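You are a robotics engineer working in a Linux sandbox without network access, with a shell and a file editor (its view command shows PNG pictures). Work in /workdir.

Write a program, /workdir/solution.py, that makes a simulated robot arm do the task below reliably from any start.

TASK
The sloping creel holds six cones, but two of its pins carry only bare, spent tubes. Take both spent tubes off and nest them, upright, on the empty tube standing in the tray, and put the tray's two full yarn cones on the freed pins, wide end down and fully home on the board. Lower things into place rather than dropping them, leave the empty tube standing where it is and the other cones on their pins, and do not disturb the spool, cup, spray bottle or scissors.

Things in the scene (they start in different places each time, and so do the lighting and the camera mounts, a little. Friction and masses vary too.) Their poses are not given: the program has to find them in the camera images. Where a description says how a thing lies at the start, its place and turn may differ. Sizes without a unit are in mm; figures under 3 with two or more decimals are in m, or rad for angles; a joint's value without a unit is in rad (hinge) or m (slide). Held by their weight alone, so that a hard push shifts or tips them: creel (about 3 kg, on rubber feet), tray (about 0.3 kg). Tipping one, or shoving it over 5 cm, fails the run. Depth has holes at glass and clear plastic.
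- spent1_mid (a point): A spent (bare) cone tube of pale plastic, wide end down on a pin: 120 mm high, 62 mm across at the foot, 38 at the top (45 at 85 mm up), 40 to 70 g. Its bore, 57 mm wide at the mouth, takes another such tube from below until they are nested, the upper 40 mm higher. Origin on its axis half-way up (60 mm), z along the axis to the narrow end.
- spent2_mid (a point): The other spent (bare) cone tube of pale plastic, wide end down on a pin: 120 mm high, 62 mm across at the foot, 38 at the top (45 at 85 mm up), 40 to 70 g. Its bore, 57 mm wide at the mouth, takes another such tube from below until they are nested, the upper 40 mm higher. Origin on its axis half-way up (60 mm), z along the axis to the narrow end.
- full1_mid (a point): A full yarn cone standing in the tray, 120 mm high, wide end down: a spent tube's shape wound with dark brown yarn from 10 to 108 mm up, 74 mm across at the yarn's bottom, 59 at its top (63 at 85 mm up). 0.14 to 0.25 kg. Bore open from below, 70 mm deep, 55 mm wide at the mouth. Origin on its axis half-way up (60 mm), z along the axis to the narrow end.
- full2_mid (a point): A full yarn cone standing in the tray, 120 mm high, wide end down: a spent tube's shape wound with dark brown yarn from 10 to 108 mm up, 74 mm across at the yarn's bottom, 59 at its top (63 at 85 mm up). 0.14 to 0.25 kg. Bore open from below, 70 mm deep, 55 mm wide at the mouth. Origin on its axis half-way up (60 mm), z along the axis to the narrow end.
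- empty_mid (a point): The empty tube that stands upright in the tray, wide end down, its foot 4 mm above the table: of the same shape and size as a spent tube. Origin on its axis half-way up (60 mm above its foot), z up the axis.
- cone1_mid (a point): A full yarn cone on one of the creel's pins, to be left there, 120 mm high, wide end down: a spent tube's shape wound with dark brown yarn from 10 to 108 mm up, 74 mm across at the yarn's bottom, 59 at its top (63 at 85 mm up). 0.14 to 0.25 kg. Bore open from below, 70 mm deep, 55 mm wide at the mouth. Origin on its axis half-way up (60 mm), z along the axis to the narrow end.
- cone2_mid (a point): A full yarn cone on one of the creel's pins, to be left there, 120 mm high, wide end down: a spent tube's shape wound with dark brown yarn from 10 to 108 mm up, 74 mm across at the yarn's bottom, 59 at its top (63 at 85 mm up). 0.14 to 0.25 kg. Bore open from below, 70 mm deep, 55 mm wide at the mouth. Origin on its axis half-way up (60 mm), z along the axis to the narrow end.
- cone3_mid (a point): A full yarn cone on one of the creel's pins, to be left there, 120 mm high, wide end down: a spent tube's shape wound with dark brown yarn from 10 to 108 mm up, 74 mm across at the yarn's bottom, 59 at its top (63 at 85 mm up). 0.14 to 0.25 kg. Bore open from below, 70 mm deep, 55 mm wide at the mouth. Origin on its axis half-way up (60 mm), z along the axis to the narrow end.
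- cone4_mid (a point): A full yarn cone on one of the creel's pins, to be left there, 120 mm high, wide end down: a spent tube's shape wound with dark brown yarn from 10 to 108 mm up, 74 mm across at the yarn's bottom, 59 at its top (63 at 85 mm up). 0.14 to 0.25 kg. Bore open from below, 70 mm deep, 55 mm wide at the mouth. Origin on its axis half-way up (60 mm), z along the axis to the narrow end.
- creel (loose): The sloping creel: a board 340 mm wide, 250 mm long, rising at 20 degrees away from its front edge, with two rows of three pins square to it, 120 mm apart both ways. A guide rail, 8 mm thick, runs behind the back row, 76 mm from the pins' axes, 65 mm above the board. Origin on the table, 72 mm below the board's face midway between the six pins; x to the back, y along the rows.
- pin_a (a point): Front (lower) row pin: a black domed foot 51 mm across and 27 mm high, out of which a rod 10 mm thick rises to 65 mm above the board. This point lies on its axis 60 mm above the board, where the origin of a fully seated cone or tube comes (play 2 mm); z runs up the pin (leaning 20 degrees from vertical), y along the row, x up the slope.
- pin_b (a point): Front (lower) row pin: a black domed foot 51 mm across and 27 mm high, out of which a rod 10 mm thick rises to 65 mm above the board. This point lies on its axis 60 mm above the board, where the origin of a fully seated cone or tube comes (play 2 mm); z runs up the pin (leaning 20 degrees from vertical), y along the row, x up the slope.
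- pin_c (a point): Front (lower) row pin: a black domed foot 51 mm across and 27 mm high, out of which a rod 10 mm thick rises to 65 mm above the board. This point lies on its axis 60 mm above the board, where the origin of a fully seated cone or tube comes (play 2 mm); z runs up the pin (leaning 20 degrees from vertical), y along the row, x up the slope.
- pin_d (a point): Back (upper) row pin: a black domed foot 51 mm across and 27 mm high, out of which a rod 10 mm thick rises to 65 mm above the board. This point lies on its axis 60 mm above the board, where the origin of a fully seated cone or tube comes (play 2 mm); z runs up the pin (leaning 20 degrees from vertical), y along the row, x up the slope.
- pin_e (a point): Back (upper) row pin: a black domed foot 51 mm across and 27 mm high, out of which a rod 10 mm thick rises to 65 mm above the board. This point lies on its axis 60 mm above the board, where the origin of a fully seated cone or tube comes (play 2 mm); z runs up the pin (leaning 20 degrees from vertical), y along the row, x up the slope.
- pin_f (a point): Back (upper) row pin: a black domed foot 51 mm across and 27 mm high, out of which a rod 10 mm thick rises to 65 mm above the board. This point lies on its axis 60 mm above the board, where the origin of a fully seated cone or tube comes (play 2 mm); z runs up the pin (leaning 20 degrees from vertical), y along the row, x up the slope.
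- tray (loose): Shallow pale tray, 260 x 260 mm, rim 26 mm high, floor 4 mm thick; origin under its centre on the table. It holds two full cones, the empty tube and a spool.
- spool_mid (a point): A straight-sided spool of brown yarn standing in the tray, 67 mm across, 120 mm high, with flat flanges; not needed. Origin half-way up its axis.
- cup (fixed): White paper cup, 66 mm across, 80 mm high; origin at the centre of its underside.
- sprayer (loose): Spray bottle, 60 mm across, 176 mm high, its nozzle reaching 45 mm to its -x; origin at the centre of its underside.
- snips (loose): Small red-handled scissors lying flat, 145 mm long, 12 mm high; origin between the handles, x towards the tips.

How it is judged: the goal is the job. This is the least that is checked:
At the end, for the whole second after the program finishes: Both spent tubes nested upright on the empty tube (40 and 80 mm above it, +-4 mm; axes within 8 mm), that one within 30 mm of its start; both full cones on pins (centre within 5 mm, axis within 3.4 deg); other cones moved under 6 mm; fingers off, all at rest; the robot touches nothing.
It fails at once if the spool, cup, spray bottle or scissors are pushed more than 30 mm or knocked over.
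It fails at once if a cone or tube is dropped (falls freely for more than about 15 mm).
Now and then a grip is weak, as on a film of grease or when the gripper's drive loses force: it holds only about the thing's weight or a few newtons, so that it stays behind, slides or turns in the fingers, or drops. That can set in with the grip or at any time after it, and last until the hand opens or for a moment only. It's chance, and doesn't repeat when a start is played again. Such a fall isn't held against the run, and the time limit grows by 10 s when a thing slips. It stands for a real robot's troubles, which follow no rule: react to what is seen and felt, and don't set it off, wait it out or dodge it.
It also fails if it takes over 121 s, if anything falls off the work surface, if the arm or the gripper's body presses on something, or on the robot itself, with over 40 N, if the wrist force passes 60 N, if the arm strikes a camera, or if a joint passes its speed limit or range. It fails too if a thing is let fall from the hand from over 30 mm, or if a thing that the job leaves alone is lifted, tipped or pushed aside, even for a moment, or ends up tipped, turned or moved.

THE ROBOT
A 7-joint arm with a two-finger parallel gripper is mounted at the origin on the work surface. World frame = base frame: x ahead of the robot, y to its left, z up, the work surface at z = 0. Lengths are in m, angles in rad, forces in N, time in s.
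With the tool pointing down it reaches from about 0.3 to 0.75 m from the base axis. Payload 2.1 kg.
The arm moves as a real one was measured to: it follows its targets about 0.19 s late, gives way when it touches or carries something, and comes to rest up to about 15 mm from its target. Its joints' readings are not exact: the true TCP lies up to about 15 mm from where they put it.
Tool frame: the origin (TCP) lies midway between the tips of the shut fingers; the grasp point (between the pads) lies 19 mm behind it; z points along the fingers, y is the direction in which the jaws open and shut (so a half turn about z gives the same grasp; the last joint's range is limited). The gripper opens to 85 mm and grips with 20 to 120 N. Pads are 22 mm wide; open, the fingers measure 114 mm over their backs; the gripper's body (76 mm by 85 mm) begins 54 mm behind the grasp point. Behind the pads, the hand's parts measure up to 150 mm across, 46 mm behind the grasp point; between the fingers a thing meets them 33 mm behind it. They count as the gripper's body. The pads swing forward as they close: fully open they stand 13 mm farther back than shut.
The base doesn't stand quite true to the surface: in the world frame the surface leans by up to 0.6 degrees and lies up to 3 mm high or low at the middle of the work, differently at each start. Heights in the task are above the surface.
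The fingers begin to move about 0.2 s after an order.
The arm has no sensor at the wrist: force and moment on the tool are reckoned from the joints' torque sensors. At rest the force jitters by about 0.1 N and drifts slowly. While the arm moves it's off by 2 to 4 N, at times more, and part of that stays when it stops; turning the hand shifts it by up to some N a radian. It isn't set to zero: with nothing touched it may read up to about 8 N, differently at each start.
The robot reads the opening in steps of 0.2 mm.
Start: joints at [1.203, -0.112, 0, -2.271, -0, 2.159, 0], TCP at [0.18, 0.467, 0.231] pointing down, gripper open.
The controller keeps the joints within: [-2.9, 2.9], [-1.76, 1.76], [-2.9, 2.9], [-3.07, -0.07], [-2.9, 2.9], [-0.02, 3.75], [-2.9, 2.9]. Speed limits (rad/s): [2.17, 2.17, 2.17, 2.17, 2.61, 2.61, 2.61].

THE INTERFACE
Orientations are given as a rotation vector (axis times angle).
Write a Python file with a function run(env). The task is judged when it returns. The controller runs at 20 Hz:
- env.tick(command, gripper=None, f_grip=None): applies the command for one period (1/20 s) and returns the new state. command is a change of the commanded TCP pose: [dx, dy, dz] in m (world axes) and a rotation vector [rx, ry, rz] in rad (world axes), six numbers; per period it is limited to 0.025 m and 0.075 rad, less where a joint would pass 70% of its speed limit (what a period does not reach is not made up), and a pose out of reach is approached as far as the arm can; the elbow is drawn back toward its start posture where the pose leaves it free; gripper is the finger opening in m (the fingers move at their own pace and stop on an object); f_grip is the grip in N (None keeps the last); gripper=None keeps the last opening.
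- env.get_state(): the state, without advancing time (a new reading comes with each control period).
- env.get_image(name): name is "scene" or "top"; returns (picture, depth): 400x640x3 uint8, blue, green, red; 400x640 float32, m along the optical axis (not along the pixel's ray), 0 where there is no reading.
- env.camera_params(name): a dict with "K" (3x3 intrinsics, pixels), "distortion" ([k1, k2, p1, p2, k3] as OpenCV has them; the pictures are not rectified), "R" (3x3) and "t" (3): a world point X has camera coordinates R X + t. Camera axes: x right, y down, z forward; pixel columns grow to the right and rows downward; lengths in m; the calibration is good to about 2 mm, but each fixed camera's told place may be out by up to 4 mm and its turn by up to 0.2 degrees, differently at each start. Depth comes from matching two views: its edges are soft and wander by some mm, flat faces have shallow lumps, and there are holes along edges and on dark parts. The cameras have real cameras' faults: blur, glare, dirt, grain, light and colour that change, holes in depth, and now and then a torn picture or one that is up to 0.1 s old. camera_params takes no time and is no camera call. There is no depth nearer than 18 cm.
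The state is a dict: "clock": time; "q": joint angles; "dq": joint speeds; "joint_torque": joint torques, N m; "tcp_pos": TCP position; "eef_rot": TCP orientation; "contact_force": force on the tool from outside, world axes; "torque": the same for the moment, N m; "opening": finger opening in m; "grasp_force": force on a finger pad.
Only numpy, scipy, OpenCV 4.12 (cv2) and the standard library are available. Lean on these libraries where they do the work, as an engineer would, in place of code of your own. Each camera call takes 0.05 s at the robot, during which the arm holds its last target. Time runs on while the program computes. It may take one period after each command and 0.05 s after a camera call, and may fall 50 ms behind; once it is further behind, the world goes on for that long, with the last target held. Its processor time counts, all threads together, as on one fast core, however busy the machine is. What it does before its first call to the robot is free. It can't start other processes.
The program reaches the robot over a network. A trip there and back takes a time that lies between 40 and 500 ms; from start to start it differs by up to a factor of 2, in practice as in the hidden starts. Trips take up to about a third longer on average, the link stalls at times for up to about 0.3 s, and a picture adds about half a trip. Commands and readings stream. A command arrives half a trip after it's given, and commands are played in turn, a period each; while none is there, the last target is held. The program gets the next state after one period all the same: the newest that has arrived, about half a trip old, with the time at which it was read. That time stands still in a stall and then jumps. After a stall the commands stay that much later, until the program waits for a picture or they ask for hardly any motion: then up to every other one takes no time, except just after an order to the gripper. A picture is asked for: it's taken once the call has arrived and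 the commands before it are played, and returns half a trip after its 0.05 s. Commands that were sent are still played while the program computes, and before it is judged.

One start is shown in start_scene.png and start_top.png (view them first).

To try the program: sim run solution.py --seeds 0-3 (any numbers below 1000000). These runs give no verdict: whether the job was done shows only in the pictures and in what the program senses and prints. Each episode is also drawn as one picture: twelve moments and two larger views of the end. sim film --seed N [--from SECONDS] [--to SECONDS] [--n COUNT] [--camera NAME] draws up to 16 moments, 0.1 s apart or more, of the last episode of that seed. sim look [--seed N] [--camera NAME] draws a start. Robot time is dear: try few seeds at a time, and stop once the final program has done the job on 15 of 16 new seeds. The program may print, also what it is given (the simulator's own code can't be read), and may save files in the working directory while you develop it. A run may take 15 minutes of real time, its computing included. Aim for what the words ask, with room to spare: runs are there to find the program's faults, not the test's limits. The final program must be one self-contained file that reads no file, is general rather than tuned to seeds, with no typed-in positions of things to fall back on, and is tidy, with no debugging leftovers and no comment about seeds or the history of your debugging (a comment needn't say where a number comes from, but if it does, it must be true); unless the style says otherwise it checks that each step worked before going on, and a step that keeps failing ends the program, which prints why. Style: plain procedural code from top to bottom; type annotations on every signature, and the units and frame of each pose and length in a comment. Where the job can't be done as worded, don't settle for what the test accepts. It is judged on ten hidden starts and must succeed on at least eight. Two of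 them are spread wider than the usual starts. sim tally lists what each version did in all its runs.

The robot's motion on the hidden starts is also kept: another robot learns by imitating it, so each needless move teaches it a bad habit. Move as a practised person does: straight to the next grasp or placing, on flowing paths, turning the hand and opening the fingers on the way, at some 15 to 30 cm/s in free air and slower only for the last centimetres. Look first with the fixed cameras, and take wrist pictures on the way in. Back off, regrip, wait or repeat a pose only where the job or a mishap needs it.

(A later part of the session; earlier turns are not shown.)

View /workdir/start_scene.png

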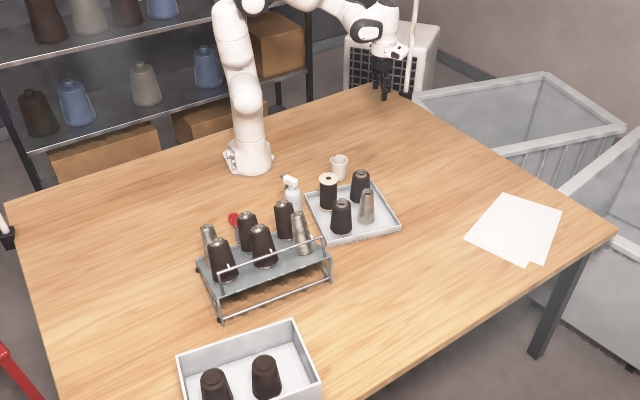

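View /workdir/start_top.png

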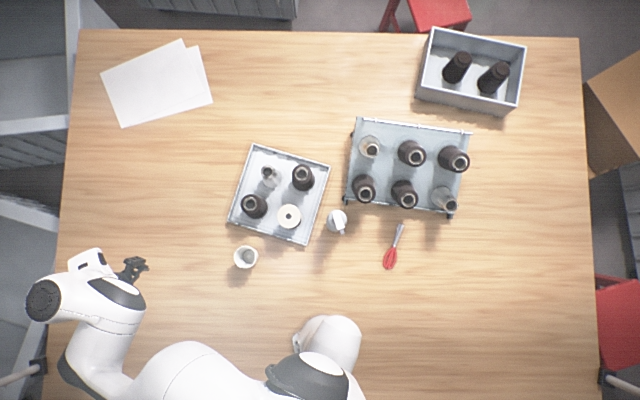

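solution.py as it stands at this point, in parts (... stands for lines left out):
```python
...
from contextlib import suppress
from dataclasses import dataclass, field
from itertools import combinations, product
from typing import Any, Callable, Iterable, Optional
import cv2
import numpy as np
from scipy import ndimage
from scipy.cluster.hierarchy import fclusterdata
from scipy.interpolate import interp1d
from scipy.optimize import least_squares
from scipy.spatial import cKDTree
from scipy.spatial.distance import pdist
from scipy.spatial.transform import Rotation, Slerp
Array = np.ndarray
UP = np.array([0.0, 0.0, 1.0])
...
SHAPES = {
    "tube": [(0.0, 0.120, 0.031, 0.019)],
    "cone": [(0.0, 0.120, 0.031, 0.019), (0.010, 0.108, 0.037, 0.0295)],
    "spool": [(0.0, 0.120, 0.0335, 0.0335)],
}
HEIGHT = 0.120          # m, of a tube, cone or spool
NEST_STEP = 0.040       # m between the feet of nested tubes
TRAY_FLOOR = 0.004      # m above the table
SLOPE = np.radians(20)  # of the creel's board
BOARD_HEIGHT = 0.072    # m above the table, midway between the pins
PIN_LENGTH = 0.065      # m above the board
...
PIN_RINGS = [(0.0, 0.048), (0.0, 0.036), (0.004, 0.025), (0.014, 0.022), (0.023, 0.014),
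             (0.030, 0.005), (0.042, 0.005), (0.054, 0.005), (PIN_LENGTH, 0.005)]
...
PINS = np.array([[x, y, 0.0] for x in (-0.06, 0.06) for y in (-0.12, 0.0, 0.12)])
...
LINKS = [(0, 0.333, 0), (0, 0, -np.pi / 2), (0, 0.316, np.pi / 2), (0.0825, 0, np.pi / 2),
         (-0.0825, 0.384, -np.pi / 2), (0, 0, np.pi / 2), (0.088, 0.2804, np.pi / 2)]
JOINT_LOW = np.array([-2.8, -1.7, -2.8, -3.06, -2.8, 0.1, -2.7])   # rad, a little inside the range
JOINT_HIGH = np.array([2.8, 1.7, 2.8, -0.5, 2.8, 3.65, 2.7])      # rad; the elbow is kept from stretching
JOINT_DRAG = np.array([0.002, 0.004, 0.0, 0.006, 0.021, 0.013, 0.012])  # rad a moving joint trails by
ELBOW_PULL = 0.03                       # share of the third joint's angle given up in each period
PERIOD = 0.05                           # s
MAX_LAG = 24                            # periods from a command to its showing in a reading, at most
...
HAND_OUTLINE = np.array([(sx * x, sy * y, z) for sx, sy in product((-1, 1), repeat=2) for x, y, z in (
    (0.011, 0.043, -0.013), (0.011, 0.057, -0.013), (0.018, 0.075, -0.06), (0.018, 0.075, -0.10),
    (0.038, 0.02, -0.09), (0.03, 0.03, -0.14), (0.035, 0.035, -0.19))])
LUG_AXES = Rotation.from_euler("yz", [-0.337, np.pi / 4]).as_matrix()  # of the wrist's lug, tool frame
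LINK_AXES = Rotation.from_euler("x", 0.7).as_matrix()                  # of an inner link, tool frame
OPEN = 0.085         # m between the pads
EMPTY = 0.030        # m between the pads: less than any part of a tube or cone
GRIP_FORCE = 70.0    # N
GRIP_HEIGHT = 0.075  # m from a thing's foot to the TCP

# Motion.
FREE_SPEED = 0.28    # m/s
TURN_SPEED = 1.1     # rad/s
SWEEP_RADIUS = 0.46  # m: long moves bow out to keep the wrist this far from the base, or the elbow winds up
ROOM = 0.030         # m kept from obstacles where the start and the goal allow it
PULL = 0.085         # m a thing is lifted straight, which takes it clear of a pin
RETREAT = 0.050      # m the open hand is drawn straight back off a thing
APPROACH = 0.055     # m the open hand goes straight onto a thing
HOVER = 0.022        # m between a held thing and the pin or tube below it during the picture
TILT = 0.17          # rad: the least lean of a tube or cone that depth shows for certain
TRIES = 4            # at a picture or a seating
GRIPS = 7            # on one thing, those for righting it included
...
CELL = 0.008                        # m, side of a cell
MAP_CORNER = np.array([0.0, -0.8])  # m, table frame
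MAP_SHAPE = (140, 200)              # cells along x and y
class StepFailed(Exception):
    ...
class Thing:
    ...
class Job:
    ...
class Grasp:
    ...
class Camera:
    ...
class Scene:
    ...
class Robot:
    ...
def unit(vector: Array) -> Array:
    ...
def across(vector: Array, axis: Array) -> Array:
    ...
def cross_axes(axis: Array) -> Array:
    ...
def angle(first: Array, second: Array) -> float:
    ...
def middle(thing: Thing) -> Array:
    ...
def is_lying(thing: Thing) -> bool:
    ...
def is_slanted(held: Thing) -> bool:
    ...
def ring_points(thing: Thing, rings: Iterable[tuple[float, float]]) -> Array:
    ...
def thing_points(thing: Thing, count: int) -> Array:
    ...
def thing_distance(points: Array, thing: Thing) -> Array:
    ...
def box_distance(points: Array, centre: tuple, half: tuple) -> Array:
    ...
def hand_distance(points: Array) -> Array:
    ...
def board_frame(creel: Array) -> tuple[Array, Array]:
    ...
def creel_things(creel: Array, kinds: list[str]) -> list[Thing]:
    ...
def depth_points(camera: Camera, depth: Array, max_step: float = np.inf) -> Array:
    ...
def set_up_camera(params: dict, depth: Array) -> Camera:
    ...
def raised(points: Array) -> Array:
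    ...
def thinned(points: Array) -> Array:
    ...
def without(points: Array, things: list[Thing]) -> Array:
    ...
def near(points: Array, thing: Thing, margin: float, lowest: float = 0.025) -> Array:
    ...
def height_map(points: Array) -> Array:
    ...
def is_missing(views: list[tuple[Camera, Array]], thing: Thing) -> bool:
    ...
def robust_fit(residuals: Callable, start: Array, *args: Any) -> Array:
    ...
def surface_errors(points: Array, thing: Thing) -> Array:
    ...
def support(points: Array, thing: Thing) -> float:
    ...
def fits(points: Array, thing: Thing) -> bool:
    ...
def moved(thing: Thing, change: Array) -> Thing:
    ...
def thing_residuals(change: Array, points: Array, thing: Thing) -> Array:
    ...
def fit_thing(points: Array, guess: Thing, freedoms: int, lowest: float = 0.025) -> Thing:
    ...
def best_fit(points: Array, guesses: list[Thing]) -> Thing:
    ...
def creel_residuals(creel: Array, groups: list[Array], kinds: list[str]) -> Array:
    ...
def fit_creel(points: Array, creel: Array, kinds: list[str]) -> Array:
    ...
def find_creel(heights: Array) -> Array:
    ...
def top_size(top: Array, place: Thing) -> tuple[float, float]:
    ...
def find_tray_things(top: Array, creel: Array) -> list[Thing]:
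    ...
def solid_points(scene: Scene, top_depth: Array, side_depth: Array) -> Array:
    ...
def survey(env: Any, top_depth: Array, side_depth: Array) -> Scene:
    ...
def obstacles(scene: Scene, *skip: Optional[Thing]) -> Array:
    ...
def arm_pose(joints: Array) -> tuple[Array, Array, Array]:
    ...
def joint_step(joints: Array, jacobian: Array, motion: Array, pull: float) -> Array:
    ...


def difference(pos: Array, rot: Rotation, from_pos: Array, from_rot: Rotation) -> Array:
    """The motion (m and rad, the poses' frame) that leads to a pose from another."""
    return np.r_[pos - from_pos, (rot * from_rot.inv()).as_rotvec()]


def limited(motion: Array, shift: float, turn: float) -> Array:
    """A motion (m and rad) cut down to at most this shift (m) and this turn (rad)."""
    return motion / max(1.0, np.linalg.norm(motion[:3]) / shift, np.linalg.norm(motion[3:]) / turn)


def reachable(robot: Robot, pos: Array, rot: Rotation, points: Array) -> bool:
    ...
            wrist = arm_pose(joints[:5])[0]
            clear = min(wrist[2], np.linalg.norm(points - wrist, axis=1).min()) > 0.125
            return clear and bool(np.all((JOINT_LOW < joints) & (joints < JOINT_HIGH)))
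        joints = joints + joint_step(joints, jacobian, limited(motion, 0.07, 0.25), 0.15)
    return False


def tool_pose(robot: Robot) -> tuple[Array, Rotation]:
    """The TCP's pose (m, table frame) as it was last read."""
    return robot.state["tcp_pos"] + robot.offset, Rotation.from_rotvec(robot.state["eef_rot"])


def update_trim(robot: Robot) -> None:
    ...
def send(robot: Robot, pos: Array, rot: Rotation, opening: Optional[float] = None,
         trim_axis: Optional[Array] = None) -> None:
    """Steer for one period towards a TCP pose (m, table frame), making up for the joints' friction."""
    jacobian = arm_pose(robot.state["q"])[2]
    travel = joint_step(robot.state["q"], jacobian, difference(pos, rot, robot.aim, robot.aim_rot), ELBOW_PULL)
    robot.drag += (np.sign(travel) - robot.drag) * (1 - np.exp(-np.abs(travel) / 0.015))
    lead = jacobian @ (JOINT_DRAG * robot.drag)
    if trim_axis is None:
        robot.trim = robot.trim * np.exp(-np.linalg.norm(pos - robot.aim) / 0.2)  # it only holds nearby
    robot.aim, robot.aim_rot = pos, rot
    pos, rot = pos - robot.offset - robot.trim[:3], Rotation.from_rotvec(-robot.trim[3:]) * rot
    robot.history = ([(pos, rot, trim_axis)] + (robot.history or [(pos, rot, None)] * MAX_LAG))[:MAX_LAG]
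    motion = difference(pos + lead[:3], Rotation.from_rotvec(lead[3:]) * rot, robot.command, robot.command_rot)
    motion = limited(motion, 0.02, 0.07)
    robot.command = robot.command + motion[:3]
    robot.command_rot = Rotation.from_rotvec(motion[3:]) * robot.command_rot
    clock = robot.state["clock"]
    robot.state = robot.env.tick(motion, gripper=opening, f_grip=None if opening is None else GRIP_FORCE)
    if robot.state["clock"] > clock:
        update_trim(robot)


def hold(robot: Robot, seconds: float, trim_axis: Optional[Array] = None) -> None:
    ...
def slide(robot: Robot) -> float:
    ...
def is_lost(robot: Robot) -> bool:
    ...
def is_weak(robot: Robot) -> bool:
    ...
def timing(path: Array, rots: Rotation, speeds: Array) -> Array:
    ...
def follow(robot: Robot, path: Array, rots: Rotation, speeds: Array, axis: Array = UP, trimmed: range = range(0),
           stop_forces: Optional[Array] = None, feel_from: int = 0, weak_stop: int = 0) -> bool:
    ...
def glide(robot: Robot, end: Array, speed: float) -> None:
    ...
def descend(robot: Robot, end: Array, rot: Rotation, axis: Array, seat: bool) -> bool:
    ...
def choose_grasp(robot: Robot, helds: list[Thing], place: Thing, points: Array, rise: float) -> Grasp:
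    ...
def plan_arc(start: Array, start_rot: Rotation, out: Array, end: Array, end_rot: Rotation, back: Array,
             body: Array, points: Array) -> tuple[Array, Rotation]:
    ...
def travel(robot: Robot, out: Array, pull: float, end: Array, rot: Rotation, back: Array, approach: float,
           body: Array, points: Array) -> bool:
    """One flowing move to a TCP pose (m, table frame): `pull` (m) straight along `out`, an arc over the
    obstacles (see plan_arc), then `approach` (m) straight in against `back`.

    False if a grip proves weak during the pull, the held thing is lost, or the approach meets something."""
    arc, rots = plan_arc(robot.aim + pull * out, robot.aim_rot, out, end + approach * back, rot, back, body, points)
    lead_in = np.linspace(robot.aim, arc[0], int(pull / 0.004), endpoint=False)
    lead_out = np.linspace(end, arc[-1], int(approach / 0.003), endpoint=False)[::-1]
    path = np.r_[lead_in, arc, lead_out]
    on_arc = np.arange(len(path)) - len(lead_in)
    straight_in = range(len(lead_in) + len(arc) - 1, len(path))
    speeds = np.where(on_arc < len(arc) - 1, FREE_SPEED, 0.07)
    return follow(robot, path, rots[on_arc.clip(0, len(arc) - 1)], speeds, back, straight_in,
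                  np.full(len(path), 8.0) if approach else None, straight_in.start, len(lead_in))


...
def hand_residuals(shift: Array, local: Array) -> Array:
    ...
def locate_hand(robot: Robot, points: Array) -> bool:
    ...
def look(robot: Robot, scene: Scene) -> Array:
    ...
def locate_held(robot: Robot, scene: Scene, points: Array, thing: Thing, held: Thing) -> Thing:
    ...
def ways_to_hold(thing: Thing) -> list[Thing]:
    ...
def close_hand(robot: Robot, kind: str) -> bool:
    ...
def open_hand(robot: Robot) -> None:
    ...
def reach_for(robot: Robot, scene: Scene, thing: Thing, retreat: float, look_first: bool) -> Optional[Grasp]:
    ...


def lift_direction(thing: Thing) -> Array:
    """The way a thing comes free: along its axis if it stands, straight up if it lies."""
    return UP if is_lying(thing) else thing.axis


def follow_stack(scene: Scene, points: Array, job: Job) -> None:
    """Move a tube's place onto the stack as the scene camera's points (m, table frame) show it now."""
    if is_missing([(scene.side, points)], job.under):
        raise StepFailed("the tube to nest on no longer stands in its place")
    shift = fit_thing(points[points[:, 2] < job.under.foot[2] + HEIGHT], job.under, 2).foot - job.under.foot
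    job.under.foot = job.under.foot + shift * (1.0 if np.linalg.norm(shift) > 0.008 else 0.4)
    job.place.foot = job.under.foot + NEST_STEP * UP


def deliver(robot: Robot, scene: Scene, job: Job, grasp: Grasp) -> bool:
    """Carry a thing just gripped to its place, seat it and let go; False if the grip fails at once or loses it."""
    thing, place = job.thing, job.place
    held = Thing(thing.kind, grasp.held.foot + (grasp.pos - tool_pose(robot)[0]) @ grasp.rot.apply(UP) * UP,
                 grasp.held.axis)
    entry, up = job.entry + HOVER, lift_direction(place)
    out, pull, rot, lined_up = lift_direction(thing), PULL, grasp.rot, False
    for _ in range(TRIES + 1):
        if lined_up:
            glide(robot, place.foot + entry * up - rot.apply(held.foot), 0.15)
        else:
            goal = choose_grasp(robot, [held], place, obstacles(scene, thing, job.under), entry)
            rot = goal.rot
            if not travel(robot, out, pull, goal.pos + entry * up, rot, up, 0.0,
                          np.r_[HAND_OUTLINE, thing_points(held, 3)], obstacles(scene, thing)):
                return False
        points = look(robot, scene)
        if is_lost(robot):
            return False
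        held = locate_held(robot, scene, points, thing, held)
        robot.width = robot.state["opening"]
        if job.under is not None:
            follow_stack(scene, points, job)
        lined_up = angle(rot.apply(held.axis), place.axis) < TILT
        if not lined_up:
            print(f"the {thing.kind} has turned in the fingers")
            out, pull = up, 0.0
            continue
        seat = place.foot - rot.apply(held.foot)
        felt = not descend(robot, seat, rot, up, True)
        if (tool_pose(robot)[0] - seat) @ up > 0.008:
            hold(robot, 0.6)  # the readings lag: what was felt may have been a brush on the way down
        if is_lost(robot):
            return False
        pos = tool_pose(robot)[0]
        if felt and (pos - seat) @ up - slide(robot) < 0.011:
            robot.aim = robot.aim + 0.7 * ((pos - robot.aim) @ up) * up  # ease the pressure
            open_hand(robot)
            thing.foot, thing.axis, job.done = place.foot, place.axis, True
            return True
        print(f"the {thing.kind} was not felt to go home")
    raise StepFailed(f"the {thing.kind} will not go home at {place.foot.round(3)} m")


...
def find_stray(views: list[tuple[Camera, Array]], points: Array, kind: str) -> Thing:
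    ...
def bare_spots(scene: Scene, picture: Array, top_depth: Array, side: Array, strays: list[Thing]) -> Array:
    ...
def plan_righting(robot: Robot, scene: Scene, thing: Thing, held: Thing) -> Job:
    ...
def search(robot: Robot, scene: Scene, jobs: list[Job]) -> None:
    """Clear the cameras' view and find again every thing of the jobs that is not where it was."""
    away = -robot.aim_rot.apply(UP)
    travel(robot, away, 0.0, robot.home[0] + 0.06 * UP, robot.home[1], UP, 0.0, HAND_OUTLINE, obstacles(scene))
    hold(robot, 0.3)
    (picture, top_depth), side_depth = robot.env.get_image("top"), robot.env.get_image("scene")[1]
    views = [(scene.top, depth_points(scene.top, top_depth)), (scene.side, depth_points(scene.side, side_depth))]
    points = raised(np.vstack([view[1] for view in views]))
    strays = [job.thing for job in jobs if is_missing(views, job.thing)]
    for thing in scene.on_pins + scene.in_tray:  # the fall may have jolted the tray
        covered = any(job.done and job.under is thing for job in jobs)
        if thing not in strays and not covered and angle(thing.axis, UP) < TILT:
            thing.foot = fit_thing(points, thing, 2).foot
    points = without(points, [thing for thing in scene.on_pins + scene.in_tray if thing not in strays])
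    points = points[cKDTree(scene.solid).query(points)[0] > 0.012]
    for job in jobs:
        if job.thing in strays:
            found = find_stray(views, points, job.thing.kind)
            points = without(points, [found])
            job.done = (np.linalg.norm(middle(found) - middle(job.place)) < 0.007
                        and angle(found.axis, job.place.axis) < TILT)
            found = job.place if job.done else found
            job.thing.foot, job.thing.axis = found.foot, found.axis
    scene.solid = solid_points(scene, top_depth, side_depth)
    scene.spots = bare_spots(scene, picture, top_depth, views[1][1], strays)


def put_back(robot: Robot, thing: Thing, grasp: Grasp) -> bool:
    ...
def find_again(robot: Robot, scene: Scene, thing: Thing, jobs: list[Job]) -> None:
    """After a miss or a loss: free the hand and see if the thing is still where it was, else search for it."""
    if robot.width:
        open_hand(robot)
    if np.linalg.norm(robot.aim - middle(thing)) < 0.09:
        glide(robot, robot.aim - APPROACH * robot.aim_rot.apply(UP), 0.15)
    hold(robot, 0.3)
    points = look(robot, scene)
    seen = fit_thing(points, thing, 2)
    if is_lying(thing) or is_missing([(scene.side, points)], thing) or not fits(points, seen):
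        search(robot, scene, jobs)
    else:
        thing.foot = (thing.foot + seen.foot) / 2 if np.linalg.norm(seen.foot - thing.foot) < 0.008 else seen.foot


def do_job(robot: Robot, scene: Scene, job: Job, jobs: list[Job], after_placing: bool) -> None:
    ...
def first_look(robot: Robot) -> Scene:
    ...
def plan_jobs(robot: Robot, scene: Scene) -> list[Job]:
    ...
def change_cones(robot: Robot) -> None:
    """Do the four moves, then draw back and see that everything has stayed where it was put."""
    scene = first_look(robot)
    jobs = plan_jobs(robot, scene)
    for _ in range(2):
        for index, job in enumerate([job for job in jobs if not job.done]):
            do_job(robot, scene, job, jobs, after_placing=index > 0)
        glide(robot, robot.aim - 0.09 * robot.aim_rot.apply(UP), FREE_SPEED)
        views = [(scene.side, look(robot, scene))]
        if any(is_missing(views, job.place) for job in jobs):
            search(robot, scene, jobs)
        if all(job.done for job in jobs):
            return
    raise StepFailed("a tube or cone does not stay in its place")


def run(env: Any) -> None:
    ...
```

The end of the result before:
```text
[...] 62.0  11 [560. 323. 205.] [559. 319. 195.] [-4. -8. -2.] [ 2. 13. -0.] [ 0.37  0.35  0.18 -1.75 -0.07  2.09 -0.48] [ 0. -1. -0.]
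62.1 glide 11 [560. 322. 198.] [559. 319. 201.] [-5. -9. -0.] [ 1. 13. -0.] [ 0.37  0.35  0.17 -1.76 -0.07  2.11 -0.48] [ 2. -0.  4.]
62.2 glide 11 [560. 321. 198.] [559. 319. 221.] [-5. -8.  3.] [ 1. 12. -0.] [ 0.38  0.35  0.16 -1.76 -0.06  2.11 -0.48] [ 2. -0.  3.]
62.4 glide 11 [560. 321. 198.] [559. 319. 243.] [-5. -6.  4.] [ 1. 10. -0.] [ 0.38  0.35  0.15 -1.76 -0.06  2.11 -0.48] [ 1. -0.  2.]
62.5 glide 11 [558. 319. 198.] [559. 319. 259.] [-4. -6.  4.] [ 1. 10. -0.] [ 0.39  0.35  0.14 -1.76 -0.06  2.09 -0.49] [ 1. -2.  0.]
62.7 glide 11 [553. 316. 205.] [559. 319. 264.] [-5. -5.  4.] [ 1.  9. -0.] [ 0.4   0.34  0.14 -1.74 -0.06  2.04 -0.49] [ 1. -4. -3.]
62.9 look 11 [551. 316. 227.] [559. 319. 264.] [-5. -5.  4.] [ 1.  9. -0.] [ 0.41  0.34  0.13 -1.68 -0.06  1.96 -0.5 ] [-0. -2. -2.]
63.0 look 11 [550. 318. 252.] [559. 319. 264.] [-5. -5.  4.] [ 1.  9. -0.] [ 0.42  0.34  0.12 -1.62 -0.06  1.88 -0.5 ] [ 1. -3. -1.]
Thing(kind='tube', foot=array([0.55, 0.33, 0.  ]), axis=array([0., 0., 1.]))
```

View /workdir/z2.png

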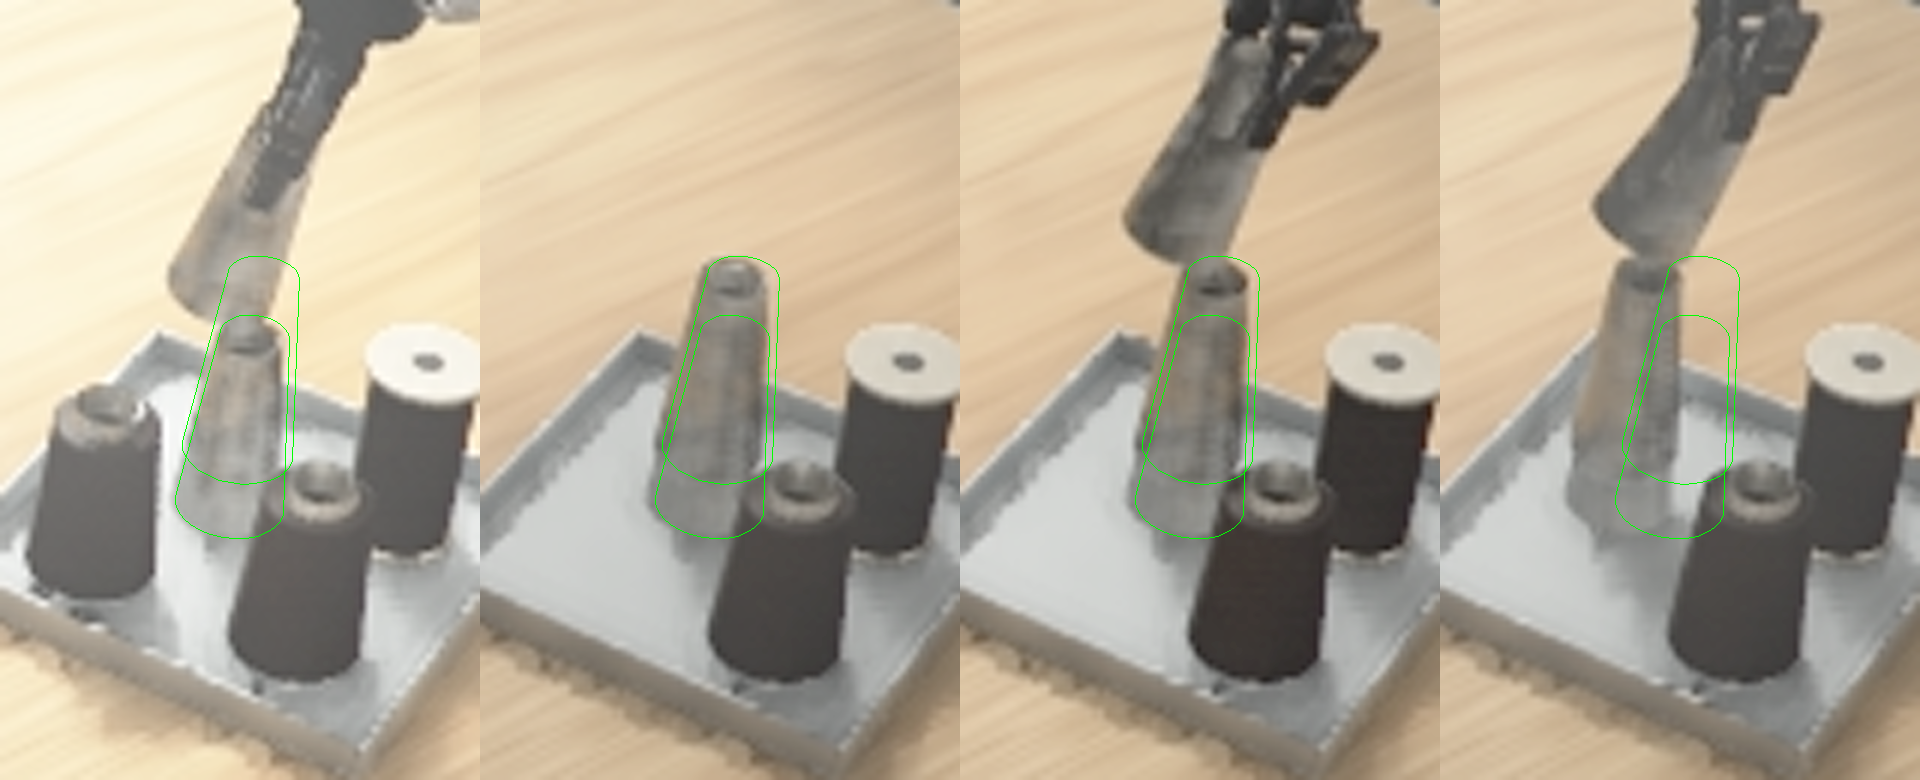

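```bash
cd /workdir; python3 - <<'E'
exec(open('ed.py').read())
fn('look','''
def take_up_error(robot: Robot) -> Array:
    """With the hand at rest, steer on from where it is; return the motion (m and rad, table frame) left undone.

    What friction and the load can explain goes into the trim. The rest the controller never carried out."""
    error = difference(*tool_pose(robot), robot.aim, robot.aim_rot)
    friction = error.clip((-0.01, -0.01, -0.007, -0.04, -0.04, -0.04), (0.01, 0.01, 0.002, 0.04, 0.04, 0.04))
    undone = error - friction
    trim = np.r_[0.8 * across(friction[:3], robot.aim_rot.apply(UP)), friction[3:]]
    robot.command, robot.command_rot = displaced(robot.command, robot.command_rot, undone)
    robot.aim, robot.aim_rot = displaced(robot.aim, robot.aim_rot, undone + trim)
    robot.trim, robot.history = robot.trim + trim, []
    return undone


def look(robot: Robot, scene: Scene) -> Array:
    """Let the hand come to rest, measure where it truly is, and return the scene's points (m, table frame).

    If the arm has fallen well short of its pose, it completes the move and looks again."""
    pos, rot = robot.aim, robot.aim_rot
    for _ in range(TRIES):
        hold(robot, 0.35)
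        points = depth_points(scene.side, robot.env.get_image("scene")[1])
        robot.state = robot.env.get_state()
        if locate_hand(robot, points):
            undone = take_up_error(robot)
            if np.linalg.norm(undone[:3]) < 0.01 and np.linalg.norm(undone[3:]) < 0.03:
                return points
            glide(robot, pos, 0.1, rot)
    raise StepFailed(f"the hand is not seen to come to {pos.round(3)} m")
''')
fn('glide','''
def glide(robot: Robot, end: Array, speed: float, rot: Optional[Rotation] = None) -> None:
    """Move the TCP straight to a point (m, table frame) at up to a speed (m/s), turning it on the way if asked."""
    turn = Slerp([0, 1], Rotation.concatenate([robot.aim_rot, robot.aim_rot if rot is None else rot]))
    follow(robot, np.linspace(robot.aim, end, 20), turn(np.linspace(0, 1, 20)), np.full(20, speed))
''')
rep('''def limited(''','''def displaced(pos: Array, rot: Rotation, motion: Array) -> tuple[Array, Rotation]:
    """A pose (m) after a motion (m and rad, the pose's frame)."""
    return pos + motion[:3], Rotation.from_rotvec(motion[3:]) * rot


def limited(''')
rep("pos, rot = pos - robot.offset - robot.trim[:3], Rotation.from_rotvec(-robot.trim[3:]) * rot","pos, rot = displaced(pos - robot.offset, rot, -robot.trim)")
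rep('''    motion = difference(pos + lead[:3], Rotation.from_rotvec(lead[3:]) * rot, robot.command, robot.command_rot)
    motion = limited(motion, 0.02, 0.07)
    robot.command = robot.command + motion[:3]
    robot.command_rot = Rotation.from_rotvec(motion[3:]) * robot.command_rot
''','''    motion = limited(difference(*displaced(pos, rot, lead), robot.command, robot.command_rot), 0.02, 0.07)
    robot.command, robot.command_rot = displaced(robot.command, robot.command_rot, motion)
''')
rep('''def tool_pose(''','''def joint_limited_speeds(robot: Robot, path: Array, rots: Rotation) -> Array:
    """For each point of a path (m, table frame), the TCP speed (m/s) at which a joint reaches JOINT_SPEED."""
    joints, speeds = robot.state["q"], [np.inf]
    for motion in np.c_[np.diff(path, axis=0), (rots[1:] * rots[:-1].inv()).as_rotvec()]:
        length = np.linalg.norm(motion[:3])
        step = joint_step(joints, arm_pose(joints)[2], motion, ELBOW_PULL * length / (FREE_SPEED * PERIOD))
        speeds.append(max(0.03, JOINT_SPEED * length / (np.abs(step).max() + 1e-9)))
        joints = joints + step
    return np.array(speeds)


def tool_pose(''')
rep("TURN_SPEED = 1.1 ","JOINT_SPEED = 1.1    # rad/s, below the speed at which the controller cuts a move short\nTURN_SPEED = 1.1 ")
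rep('''    speeds = np.where(on_arc < len(arc) - 1, FREE_SPEED, 0.07)
    return follow(robot, path, rots[on_arc.clip(0, len(arc) - 1)], speeds, back, straight_in,
''','''    rots = rots[on_arc.clip(0, len(arc) - 1)]
    speeds = np.minimum(np.where(on_arc < len(arc) - 1, FREE_SPEED, 0.07), joint_limited_speeds(robot, path, rots))
    return follow(robot, path, rots, speeds, back, straight_in,
''')
rep('''    hold(robot, 0.3)
    (picture, top_depth), side_depth = robot.env.get_image("top"), robot.env.get_image("scene")[1]
''','''    hold(robot, 0.3)
    (picture, top_depth), side_depth = robot.env.get_image("top"), robot.env.get_image("scene")[1]
    robot.state = robot.env.get_state()
    take_up_error(robot)
''')
fn('follow_stack','''
def follow_stack(scene: Scene, points: Array, job: Job) -> None:
    """Move a tube's place onto the stack as the scene camera's points (m, table frame) show it now."""
    below = points[points[:, 2] < job.under.foot[2] + HEIGHT]
    seen = fit_thing(below, fit_thing(below, job.under, 2), 2)
    if is_missing([(scene.side, points)], seen):
        raise StepFailed("the tube to nest on no longer stands in its place")
    shift = seen.foot - job.under.foot
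    if fits(below, seen):
        job.under.foot = job.under.foot + shift * np.interp(np.linalg.norm(shift), (0.005, 0.012), (0.5, 1.0))
    job.place.foot = job.under.foot + NEST_STEP * UP
''')
rep('''        held = locate_held(robot, scene, points, thing, held)
        robot.width = robot.state["opening"]
        if job.under is not None:
            follow_stack(scene, points, job)
''','''        if job.under is not None:
            follow_stack(scene, points, job)
        held = locate_held(robot, scene, points, thing, held)
        robot.width = robot.state["opening"]
''')
rep("is_missing(views, job.place) for job","is_missing(views, job.thing) for job")
save()
t=open('tail.py').read()+'''
_fs=follow_stack
def follow_stack(scene,points,job):
    a=job.under.foot;_fs(scene,points,job);_p('stack',(job.under.foot-a)*1e3)
def _und(r,*a):
    if abs(r[:3]).max()>.003 or abs(r[3:]).max()>.01:_p('undone',r*1e3)
_wrap('take_up_error',_und,False)
''';open('tail.py','w').write(t)
E
OMP_NUM_THREADS=1 python3 fake.py | grep -v ^Done | cut -c1-160 | head -5; cat solution.py tail.py > dev.py;  sim run dev.py --seeds 20-27
```

```text
  t 33.0 [74, 70, 64, 60] 237/40/2 317/25/12 186/27/2 330/38/18 228/21/2 330/25/7 250/28/3 331/31/12 q3 1.06 q4min -2.51 q4max -1.37 q7 2.5 dq 1.02 4 [ 0.15  0.
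  t 28.9 [49, -50, -64, -60] 232/41/2 242/25/2 196/27/2 217/34/2 228/22/2 330/25/8 233/28/3 332/38/17 q3 0.72 q4min -2.84 q4max -2.10 q7 1.7 dq 1.13 6 [-0.16 -0
  t 32.1 [75, 130, 56, 50] 227/40/2 289/25/9 196/27/2 291/35/13 228/21/2 340/25/6 219/27/2 424/29/23 q3 0.87 q4min -2.47 q4max -1.89 q7 2.4 dq 1.09 6 [-0.29 -0.
  t 29.2 [50, 50, 50, 10] 233/41/2 302/25/10 196/27/2 307/33/16 228/22/2 310/25/6 242/27/3 351/38/19 q3 0.61 q4min -2.45 q4max -1.99 q7 1.4 dq 0.86 6 [ 0.09 -0.
  t 27.3 [54, 50, 54, 50] 236/41/1 242/25/2 185/27/2 217/37/2 228/21/2 330/25/7 233/27/3 332/36/13 q3 0.50 q4min -2.87 q4max -2.12 q7 1.3 dq 0.88 1 [ 0.34 -0.33
seed 20: ran (44.43 s, 1.32 s of it while the program computed)
  peaks (forces smoothed over 0.04 s; joint_speed as a share of its limit): {'wrist_N': 14.02, 'joint_speed': 0.46}
  printed:
      7.0 grip tube True err [-0.9 -0.4 -0.6] w 44.6 f 71 yaw 52
      10.1 stack [0.  1.4 0. ]
      10.1 held [ 0.4 -0.4 75.6] [ -0.  -0. -57.] was [ 0.   0.  75.6] off [-3.8  1.9  1. ] w 44.6
      12.3 seat False err [0.8 0.1 1.2] over 9.9
      16.0 grip cone True err [0.3 0.4 2.2] w 59.5 f 74 yaw 50
      19.1 held [ 3.8 -0.6 72.8] [ -0.  -0. -57.] was [ 0.   0.  72.8] off [-6.6 -0.6  0.1] w 59.4
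      21.1 seat False err [-0.2 -1.9 -1.8] over 8.1
      25.1 grip tube True err [ 0.2 -1.4 -0.1] w 44.2 f 70 yaw 32
      28.8 stack [0.7 0.8 0. ]
      28.8 held [-0.3 -1.6 75.1] [ -0.  -0. -57.] was [ 0.   0.  75.1] off [-4.9  1.3  0.1] w 44.0
      31.0 seat False err [ 1.4 -0.7 -1.9] over 8.1
      35.1 grip cone True err [ 0.5 -0.8  1.2] w 59.1 f 74 yaw 30
      38.5 held [ 2.2 -2.1 73.8] [ -0.  -0. -57.] was [ 0.   0.  73.8] off [-3.5  0.5  0.6] w 58.9
      40.6 seat False err [ 2.3 -2.  -0.9] over 10.8
    Done: both spent tubes are nested and both full cones are on their pins.
    data/r1799226660674.pkl
seed 21: ran (47.63 s, 1.37 s of it while the program computed)
  peaks (forces smoothed over 0.04 s; joint_speed as a share of its limit): {'wrist_N': 10.55, 'joint_speed': 0.35}
  printed:
      5.6 grip tube True err [-0.8 -1.6 -0.6] w 44.2 f 71 yaw 50
      10.5 stack [-0.3 -0.8  0. ]
      10.5 held [12.4 -2.8 75.6] [ -0.  -0. -57.] was [ 0.   0.  75.6] off [2.9 6.7 2.6] w 44.2
      12.7 seat False err [ 0.4 -0.1 -2.6] over 5.7
      16.2 grip cone True err [1.2 1.9 0.7] w 59.8 f 75 yaw 50
      20.8 held [-2.6  0.3 74.3] [ -0.  -0. -57.] was [ 0.   0.  74.3] off [-0.3  8.   1.4] w 59.7
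      23.2 seat False err [3.3 0.7 3.6] over 14.9
      27.0 grip tube True err [-0.7 -1.3  0.1] w 44.3 f 70 yaw 51
      31.2 stack [ 0.1 -1.   0. ]
      31.2 held [ 9.2 -0.9 74.9] [ -0.  -0. -57.] was [ 0.   0.  74.9] off [2.8 7.  1.4] w 44.3
      33.4 seat False err [-0.1 -0.2 -3.2] over 6.3
      37.1 grip cone True err [-0.3  1.2  1.4] w 59.8 f 75 yaw 50
      41.5 held [-5.2  0.1 73.6] [ -0.  -0. -57.] was [ 0.   0.  73.6] off [-0.4  7.3  0.3] w 59.7
      44.0 seat False err [1.6 0.9 4.5] over 14.3
    Done: both spent tubes are nested and both full cones are on their pins.
    data/r1799226666157.pkl
seed 22: ran (48.31 s, 1.61 s of it while the program computed)
  peaks (forces smoothed over 0.04 s; joint_speed as a share of its limit): {'wrist_N': 17.45, 'joint_speed': 0.37}
  printed:
      7.6 grip tube True err [-1.6  1.7 -0.9] w 44.5 f 70 yaw 56
      10.6 stack [ 0.1 -0.6  0. ]
      10.6 held [ 4.2 -1.1 75.9] [ -0.  -0. -57.] was [ 0.   0.  75.9] off [-4.8  1.2  5.9] w 44.5
      12.8 seat False err [ 3.5 -2.8  0.2] over 9.0
      16.5 grip cone True err [0.9 0.5 1.4] w 59.8 f 74 yaw 50
    the grip on the cone is weak
      18.6 grip cone True err [2.7 1.4 0. ] w 59.5 f 74 yaw 50
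      21.9 held [ 5.  -2.1 75. ] [ -0.  -0. -57.] was [ 0.  0. 75.] off [-7.1 -0.8  5.1] w 59.2
      24.2 seat False err [1.2 0.9 0.5] over 11.5
      28.2 grip tube True err [ 0.4  0.8 -1. ] w 44.6 f 70 yaw 56
      31.5 stack [0.1 2.6 0. ]
      31.5 held [-1.9 -2.  76. ] [ -0.  -0. -57.] was [ 0.  0. 76.] off [-2.2  0.5  5. ] w 44.6
      34.1 seat False err [2.1 0.6 0.7] over 14.5
      37.9 grip cone True err [1.6 2.5 0.9] w 59.7 f 74 yaw 50
      41.7 held [ 1.7 -1.3 74.1] [ -0.  -0. -57.] was [ 0.   0.  74.1] off [-6.7 -0.8  3.5] w 59.4
      44.1 seat False err [0.2 0.6 1.9] over 13.1
    Done: both spent tubes are nested and both full cones are on their pins.
    data/r1799226676461.pkl
seed 23: ran (45.88 s, 1.32 s of it while the program computed)
  peaks (forces smoothed over 0.04 s; joint_speed as a share of its limit): {'wrist_N': 13.57, 'joint_speed': 0.37}
  printed:
      6.1 grip tube True err [ 3.5  0.2 -2.2] w 43.7 f 71 yaw 52
      9.8 stack [0.9 0.3 0. ]
      9.8 held [ 6.1 -2.8 77.2] [ -0.  -0. -57.] was [ 0.   0.  77.2] off [-0.5 -2.3 -0.9] w 43.7
      11.8 seat False err [-1.3  0.3 -3.1] over 3.7
      15.3 grip cone True err [0.6 1.7 2.2] w 60.0 f 80 yaw 50
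      19.4 held [-7.6  2.2 72.8] [ -0.  -0. -57.] was [ 0.   0.  72.8] off [-4.3  0.2 -2.3] w 59.8
      22.0 seat False err [3.4 0.9 5.4] over 16.6
      25.7 grip tube True err [ 3.5  2.3 -4.6] w 43.2 f 70 yaw 52
      29.8 stack [ 0.2 -0.7  0. ]
      29.8 held [ 3.9 -2.1 79.6] [ -0.  -0. -57.] was [ 0.   0.  79.6] off [ 0.8 -1.5 -2.3] w 43.1
      31.9 seat False err [-1.3 -0.2 -1.9] over 4.7
      35.4 grip cone True err [-0.1  2.5 -0.9] w 59.1 f 74 yaw 50
      39.5 held [-2.2 -1.2 75.9] [ -0.  -0. -57.] was [ 0.   0.  75.9] off [-2.  -1.  -3.3] w 58.9
      42.0 seat False err [2.4 2.9 2.5] over 17.0
    Done: both spent tubes are nested and both full cones are on their pins.
    data/r1799226652272.pkl
seed 24: ran (48.57 s, 1.49 s of it while the program computed)
  peaks (forces smoothed over 0.04 s; joint_speed as a share of its limit): {'wrist_N': 11.75, 'joint_speed': 0.3}
  printed:
      7.7 grip tube True err [ 2.   4.1 -1.5] w 43.7 f 71 yaw 52
      11.4 stack [-0.8  0.5  0. ]
      11.4 held [-9.   0.3 76.5] [ -0.  -0. -57.] was [ 0.   0.  76.5] off [-8.9 10.3 -1.7] w 43.7
      13.8 seat False err [ 2.2  0.8 -0.9] over 8.6
      17.3 grip cone True err [0.8 0.2 2.1] w 60.0 f 78 yaw 60
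      21.4 undone [ 0.   0.  -4.9  0.   0.   0. ]
      21.4 held [ 5.  -1.3 72.9] [ -0.  -0. -57.] was [ 0.   0.  72.9] off [-7.7 11.7 -1.3] w 59.5
      23.9 seat False err [1.5 1.8 2.6] over 15.2
      27.8 grip tube True err [-0.7  2.5 -6.2] w 42.0 f 71 yaw 52
      31.9 stack [1. 1. 0.]
      31.9 held [-3.9 -1.7 81.2] [ -0.  -0. -57.] was [ 0.   0.  81.2] off [-8.5  9.  -1.3] w 42.0
      34.5 seat False err [ 1.7  0.8 -3. ] over 14.3
      38.3 grip cone True err [ 0.5  0.2 -2.7] w 58.6 f 74 yaw 50
      42.2 held [ 5.5 -0.8 77.7] [ -0.  -0. -57.] was [ 0.   0.  77.7] off [-6.1 11.6 -0.5] w 58.4
      44.6 seat False err [1.7 1.4 1.3] over 15.1
    Done: both spent tubes are nested and both full cones are on their pins.
    data/r1799226793023.pkl
seed 25: ran (49.32 s, 1.36 s of it while the program computed)
  peaks (forces smoothed over 0.04 s; joint_speed as a share of its limit): {'wrist_N': 10.49, 'joint_speed': 0.36}
  printed:
      6.1 grip tube True err [ 2.7 -0.8 -1.8] w 44.0 f 71 yaw 57
    the grip on the tube is weak
      9.0 grip tube True err [ 2.  -0.7 -2.8] w 43.9 f 71 yaw 57
      13.2 stack [-0.6 -1.1  0. ]
      13.2 held [ 5.3 -4.2 77.8] [ -0.  -0. -57.] was [ 0.   0.  77.8] off [-6.3  4.6  3.1] w 43.9
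      15.4 seat False err [ 0.4  1.  -1.8] over 5.9
      19.0 grip cone True err [0.3 1.7 2.4] w 60.0 f 75 yaw 30
      23.5 held [-6.2 -0.5 72.6] [ -0.  -0. -57.] was [ 0.   0.  72.6] off [-9.   1.4  2.3] w 59.8
      26.1 seat False err [ 2.4 -0.4  3.6] over 15.0
      30.3 grip tube True err [ 0.2  2.1 -1.8] w 43.9 f 70 yaw 56
      33.7 stack [ 1.7 -1.6  0. ]
      33.7 held [ 7.2  0.  76.8] [ -0.  -0. -57.] was [ 0.   0.  76.8] off [-4.7  3.9  2.2] w 43.9
      36.0 seat False err [-0.9  0.9 -2.9] over 6.3
      40.0 grip cone True err [ 1.6  1.4 -0.3] w 59.5 f 74 yaw 40
      43.0 held [-5.8 -2.  75.3] [ -0.  -0. -57.] was [ 0.   0.  75.3] off [-7.5  3.9  1.3] w 59.2
      45.5 seat False err [2.  0.8 3.1] over 14.6
    Done: both spent tubes are nested and both full cones are on their pins.
    data/r1799226806482.pkl
seed 26: ran (47.73 s, 1.38 s of it while the program computed)
  peaks (forces smoothed over 0.04 s; joint_speed as a share of its limit): {'wrist_N': 12.24, 'joint_speed': 0.43}
  printed:
      6.8 grip tube True err [ 2.7  2.1 -2.2] w 43.7 f 70 yaw 57
      10.4 stack [0.2 0.8 0. ]
      10.4 held [ 3.9 -0.6 77.2] [ -0.  -0. -57.] was [ 0.   0.  77.2] off [-6.5  4.9  3.9] w 43.6
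      12.7 seat False err [-1.7 -0.3 -3.5] over 8.4
      16.7 grip cone True err [0.5 1.2 2. ] w 59.8 f 74 yaw 40
      20.4 held [-0.8 -0.7 73. ] [ -0.  -0. -57.] was [ 0.  0. 73.] off [-8.   1.3  3.3] w 59.7
      22.9 seat False err [2.3 0.7 2.3] over 15.1
      26.9 grip tube True err [ 2.6  1.7 -4.5] w 43.2 f 70 yaw 57
      31.1 stack [ 0.2 -1.2  0. ]
      31.1 held [ 7.4 -0.5 79.5] [ -0.  -0. -57.] was [ 0.   0.  79.5] off [-5.9  3.6  3.3] w 43.2
      33.4 seat False err [-0.9  0.7 -3. ] over 7.1
      37.5 grip cone True err [ 0.5  1.3 -0. ] w 59.4 f 74 yaw 10
      41.4 undone [ 0.   0.  -3.2  0.   0.   0. ]
      41.4 held [-2. -2. 75.] [ -0.  -0. -57.] was [ 0.  0. 75.] off [-9.1  2.1  2.2] w 59.1
      43.9 seat False err [1.  0.7 2.2] over 15.2
    Done: both spent tubes are nested and both full cones are on their pins.
    data/r1799226795271.pkl
seed 27: ran (42.49 s, 1.32 s of it while the program computed)
  peaks (forces smoothed over 0.04 s; joint_speed as a share of its limit): {'wrist_N': 9.76, 'joint_speed': 0.38}
  printed:
      6.8 grip tube True err [ 2.5  3.2 -1.4] w 44.0 f 71 yaw 56
      9.9 stack [ 0.2 -0.2  0. ]
      9.9 held [-1.8 -0.3 76.5] [ -0.  -0. -57.] was [ 0.   0.  76.5] off [-0.8  1.2 -2.3] w 44.0
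      11.9 seat False err [ 2.3 -2.7 -0.9] over 5.0
      15.3 grip cone True err [ 0.1 -0.3  1.5] w 59.5 f 75 yaw 30
      18.0 held [ 2.4 -0.7 73.5] [ -0.  -0. -57.] was [ 0.   0.  73.5] off [-0.1 -1.4 -2. ] w 59.2
      20.1 seat False err [ 0.5  2.5 -0.9] over 9.4
      23.8 grip tube True err [ 2.4  1.6 -4.1] w 42.8 f 70 yaw 56
      27.2 stack [-0.6  1.3  0. ]
      27.2 held [-2.4 -2.7 79.1] [ -0.  -0. -57.] was [ 0.   0.  79.1] off [-1.2 -1.9 -2. ] w 42.8
      29.2 seat False err [ 0.9 -1.3 -3.5] over 5.2
      32.9 grip cone True err [ 0.2  2.3 -0.7] w 59.4 f 74 yaw 50
      36.2 held [ 0.9 -0.6 75.7] [ -0.  -0. -57.] was [ 0.   0.  75.7] off [-0.1 -3.4 -1.6] w 59.2
      38.7 seat False err [1.3 1.5 3.1] over 17.0
    Done: both spent tubes are nested and both full cones are on their pins.
    data/r1799226792065.pkl
seed 20 drawn, picture: /workdir/pics/film_54_20.png
seed 21 drawn, picture: /workdir/pics/film_54_21.png
seed 22 drawn, picture: /workdir/pics/film_54_22.png
seed 23 drawn, picture: /workdir/pics/film_54_23.png
seed 24 drawn, picture: /workdir/pics/film_54_24.png
seed 25 drawn, picture: /workdir/pics/film_54_25.png
seed 26 drawn, picture: /workdir/pics/film_54_26.png
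seed 27 drawn, picture: /workdir/pics/film_54_27.png
8 run
```

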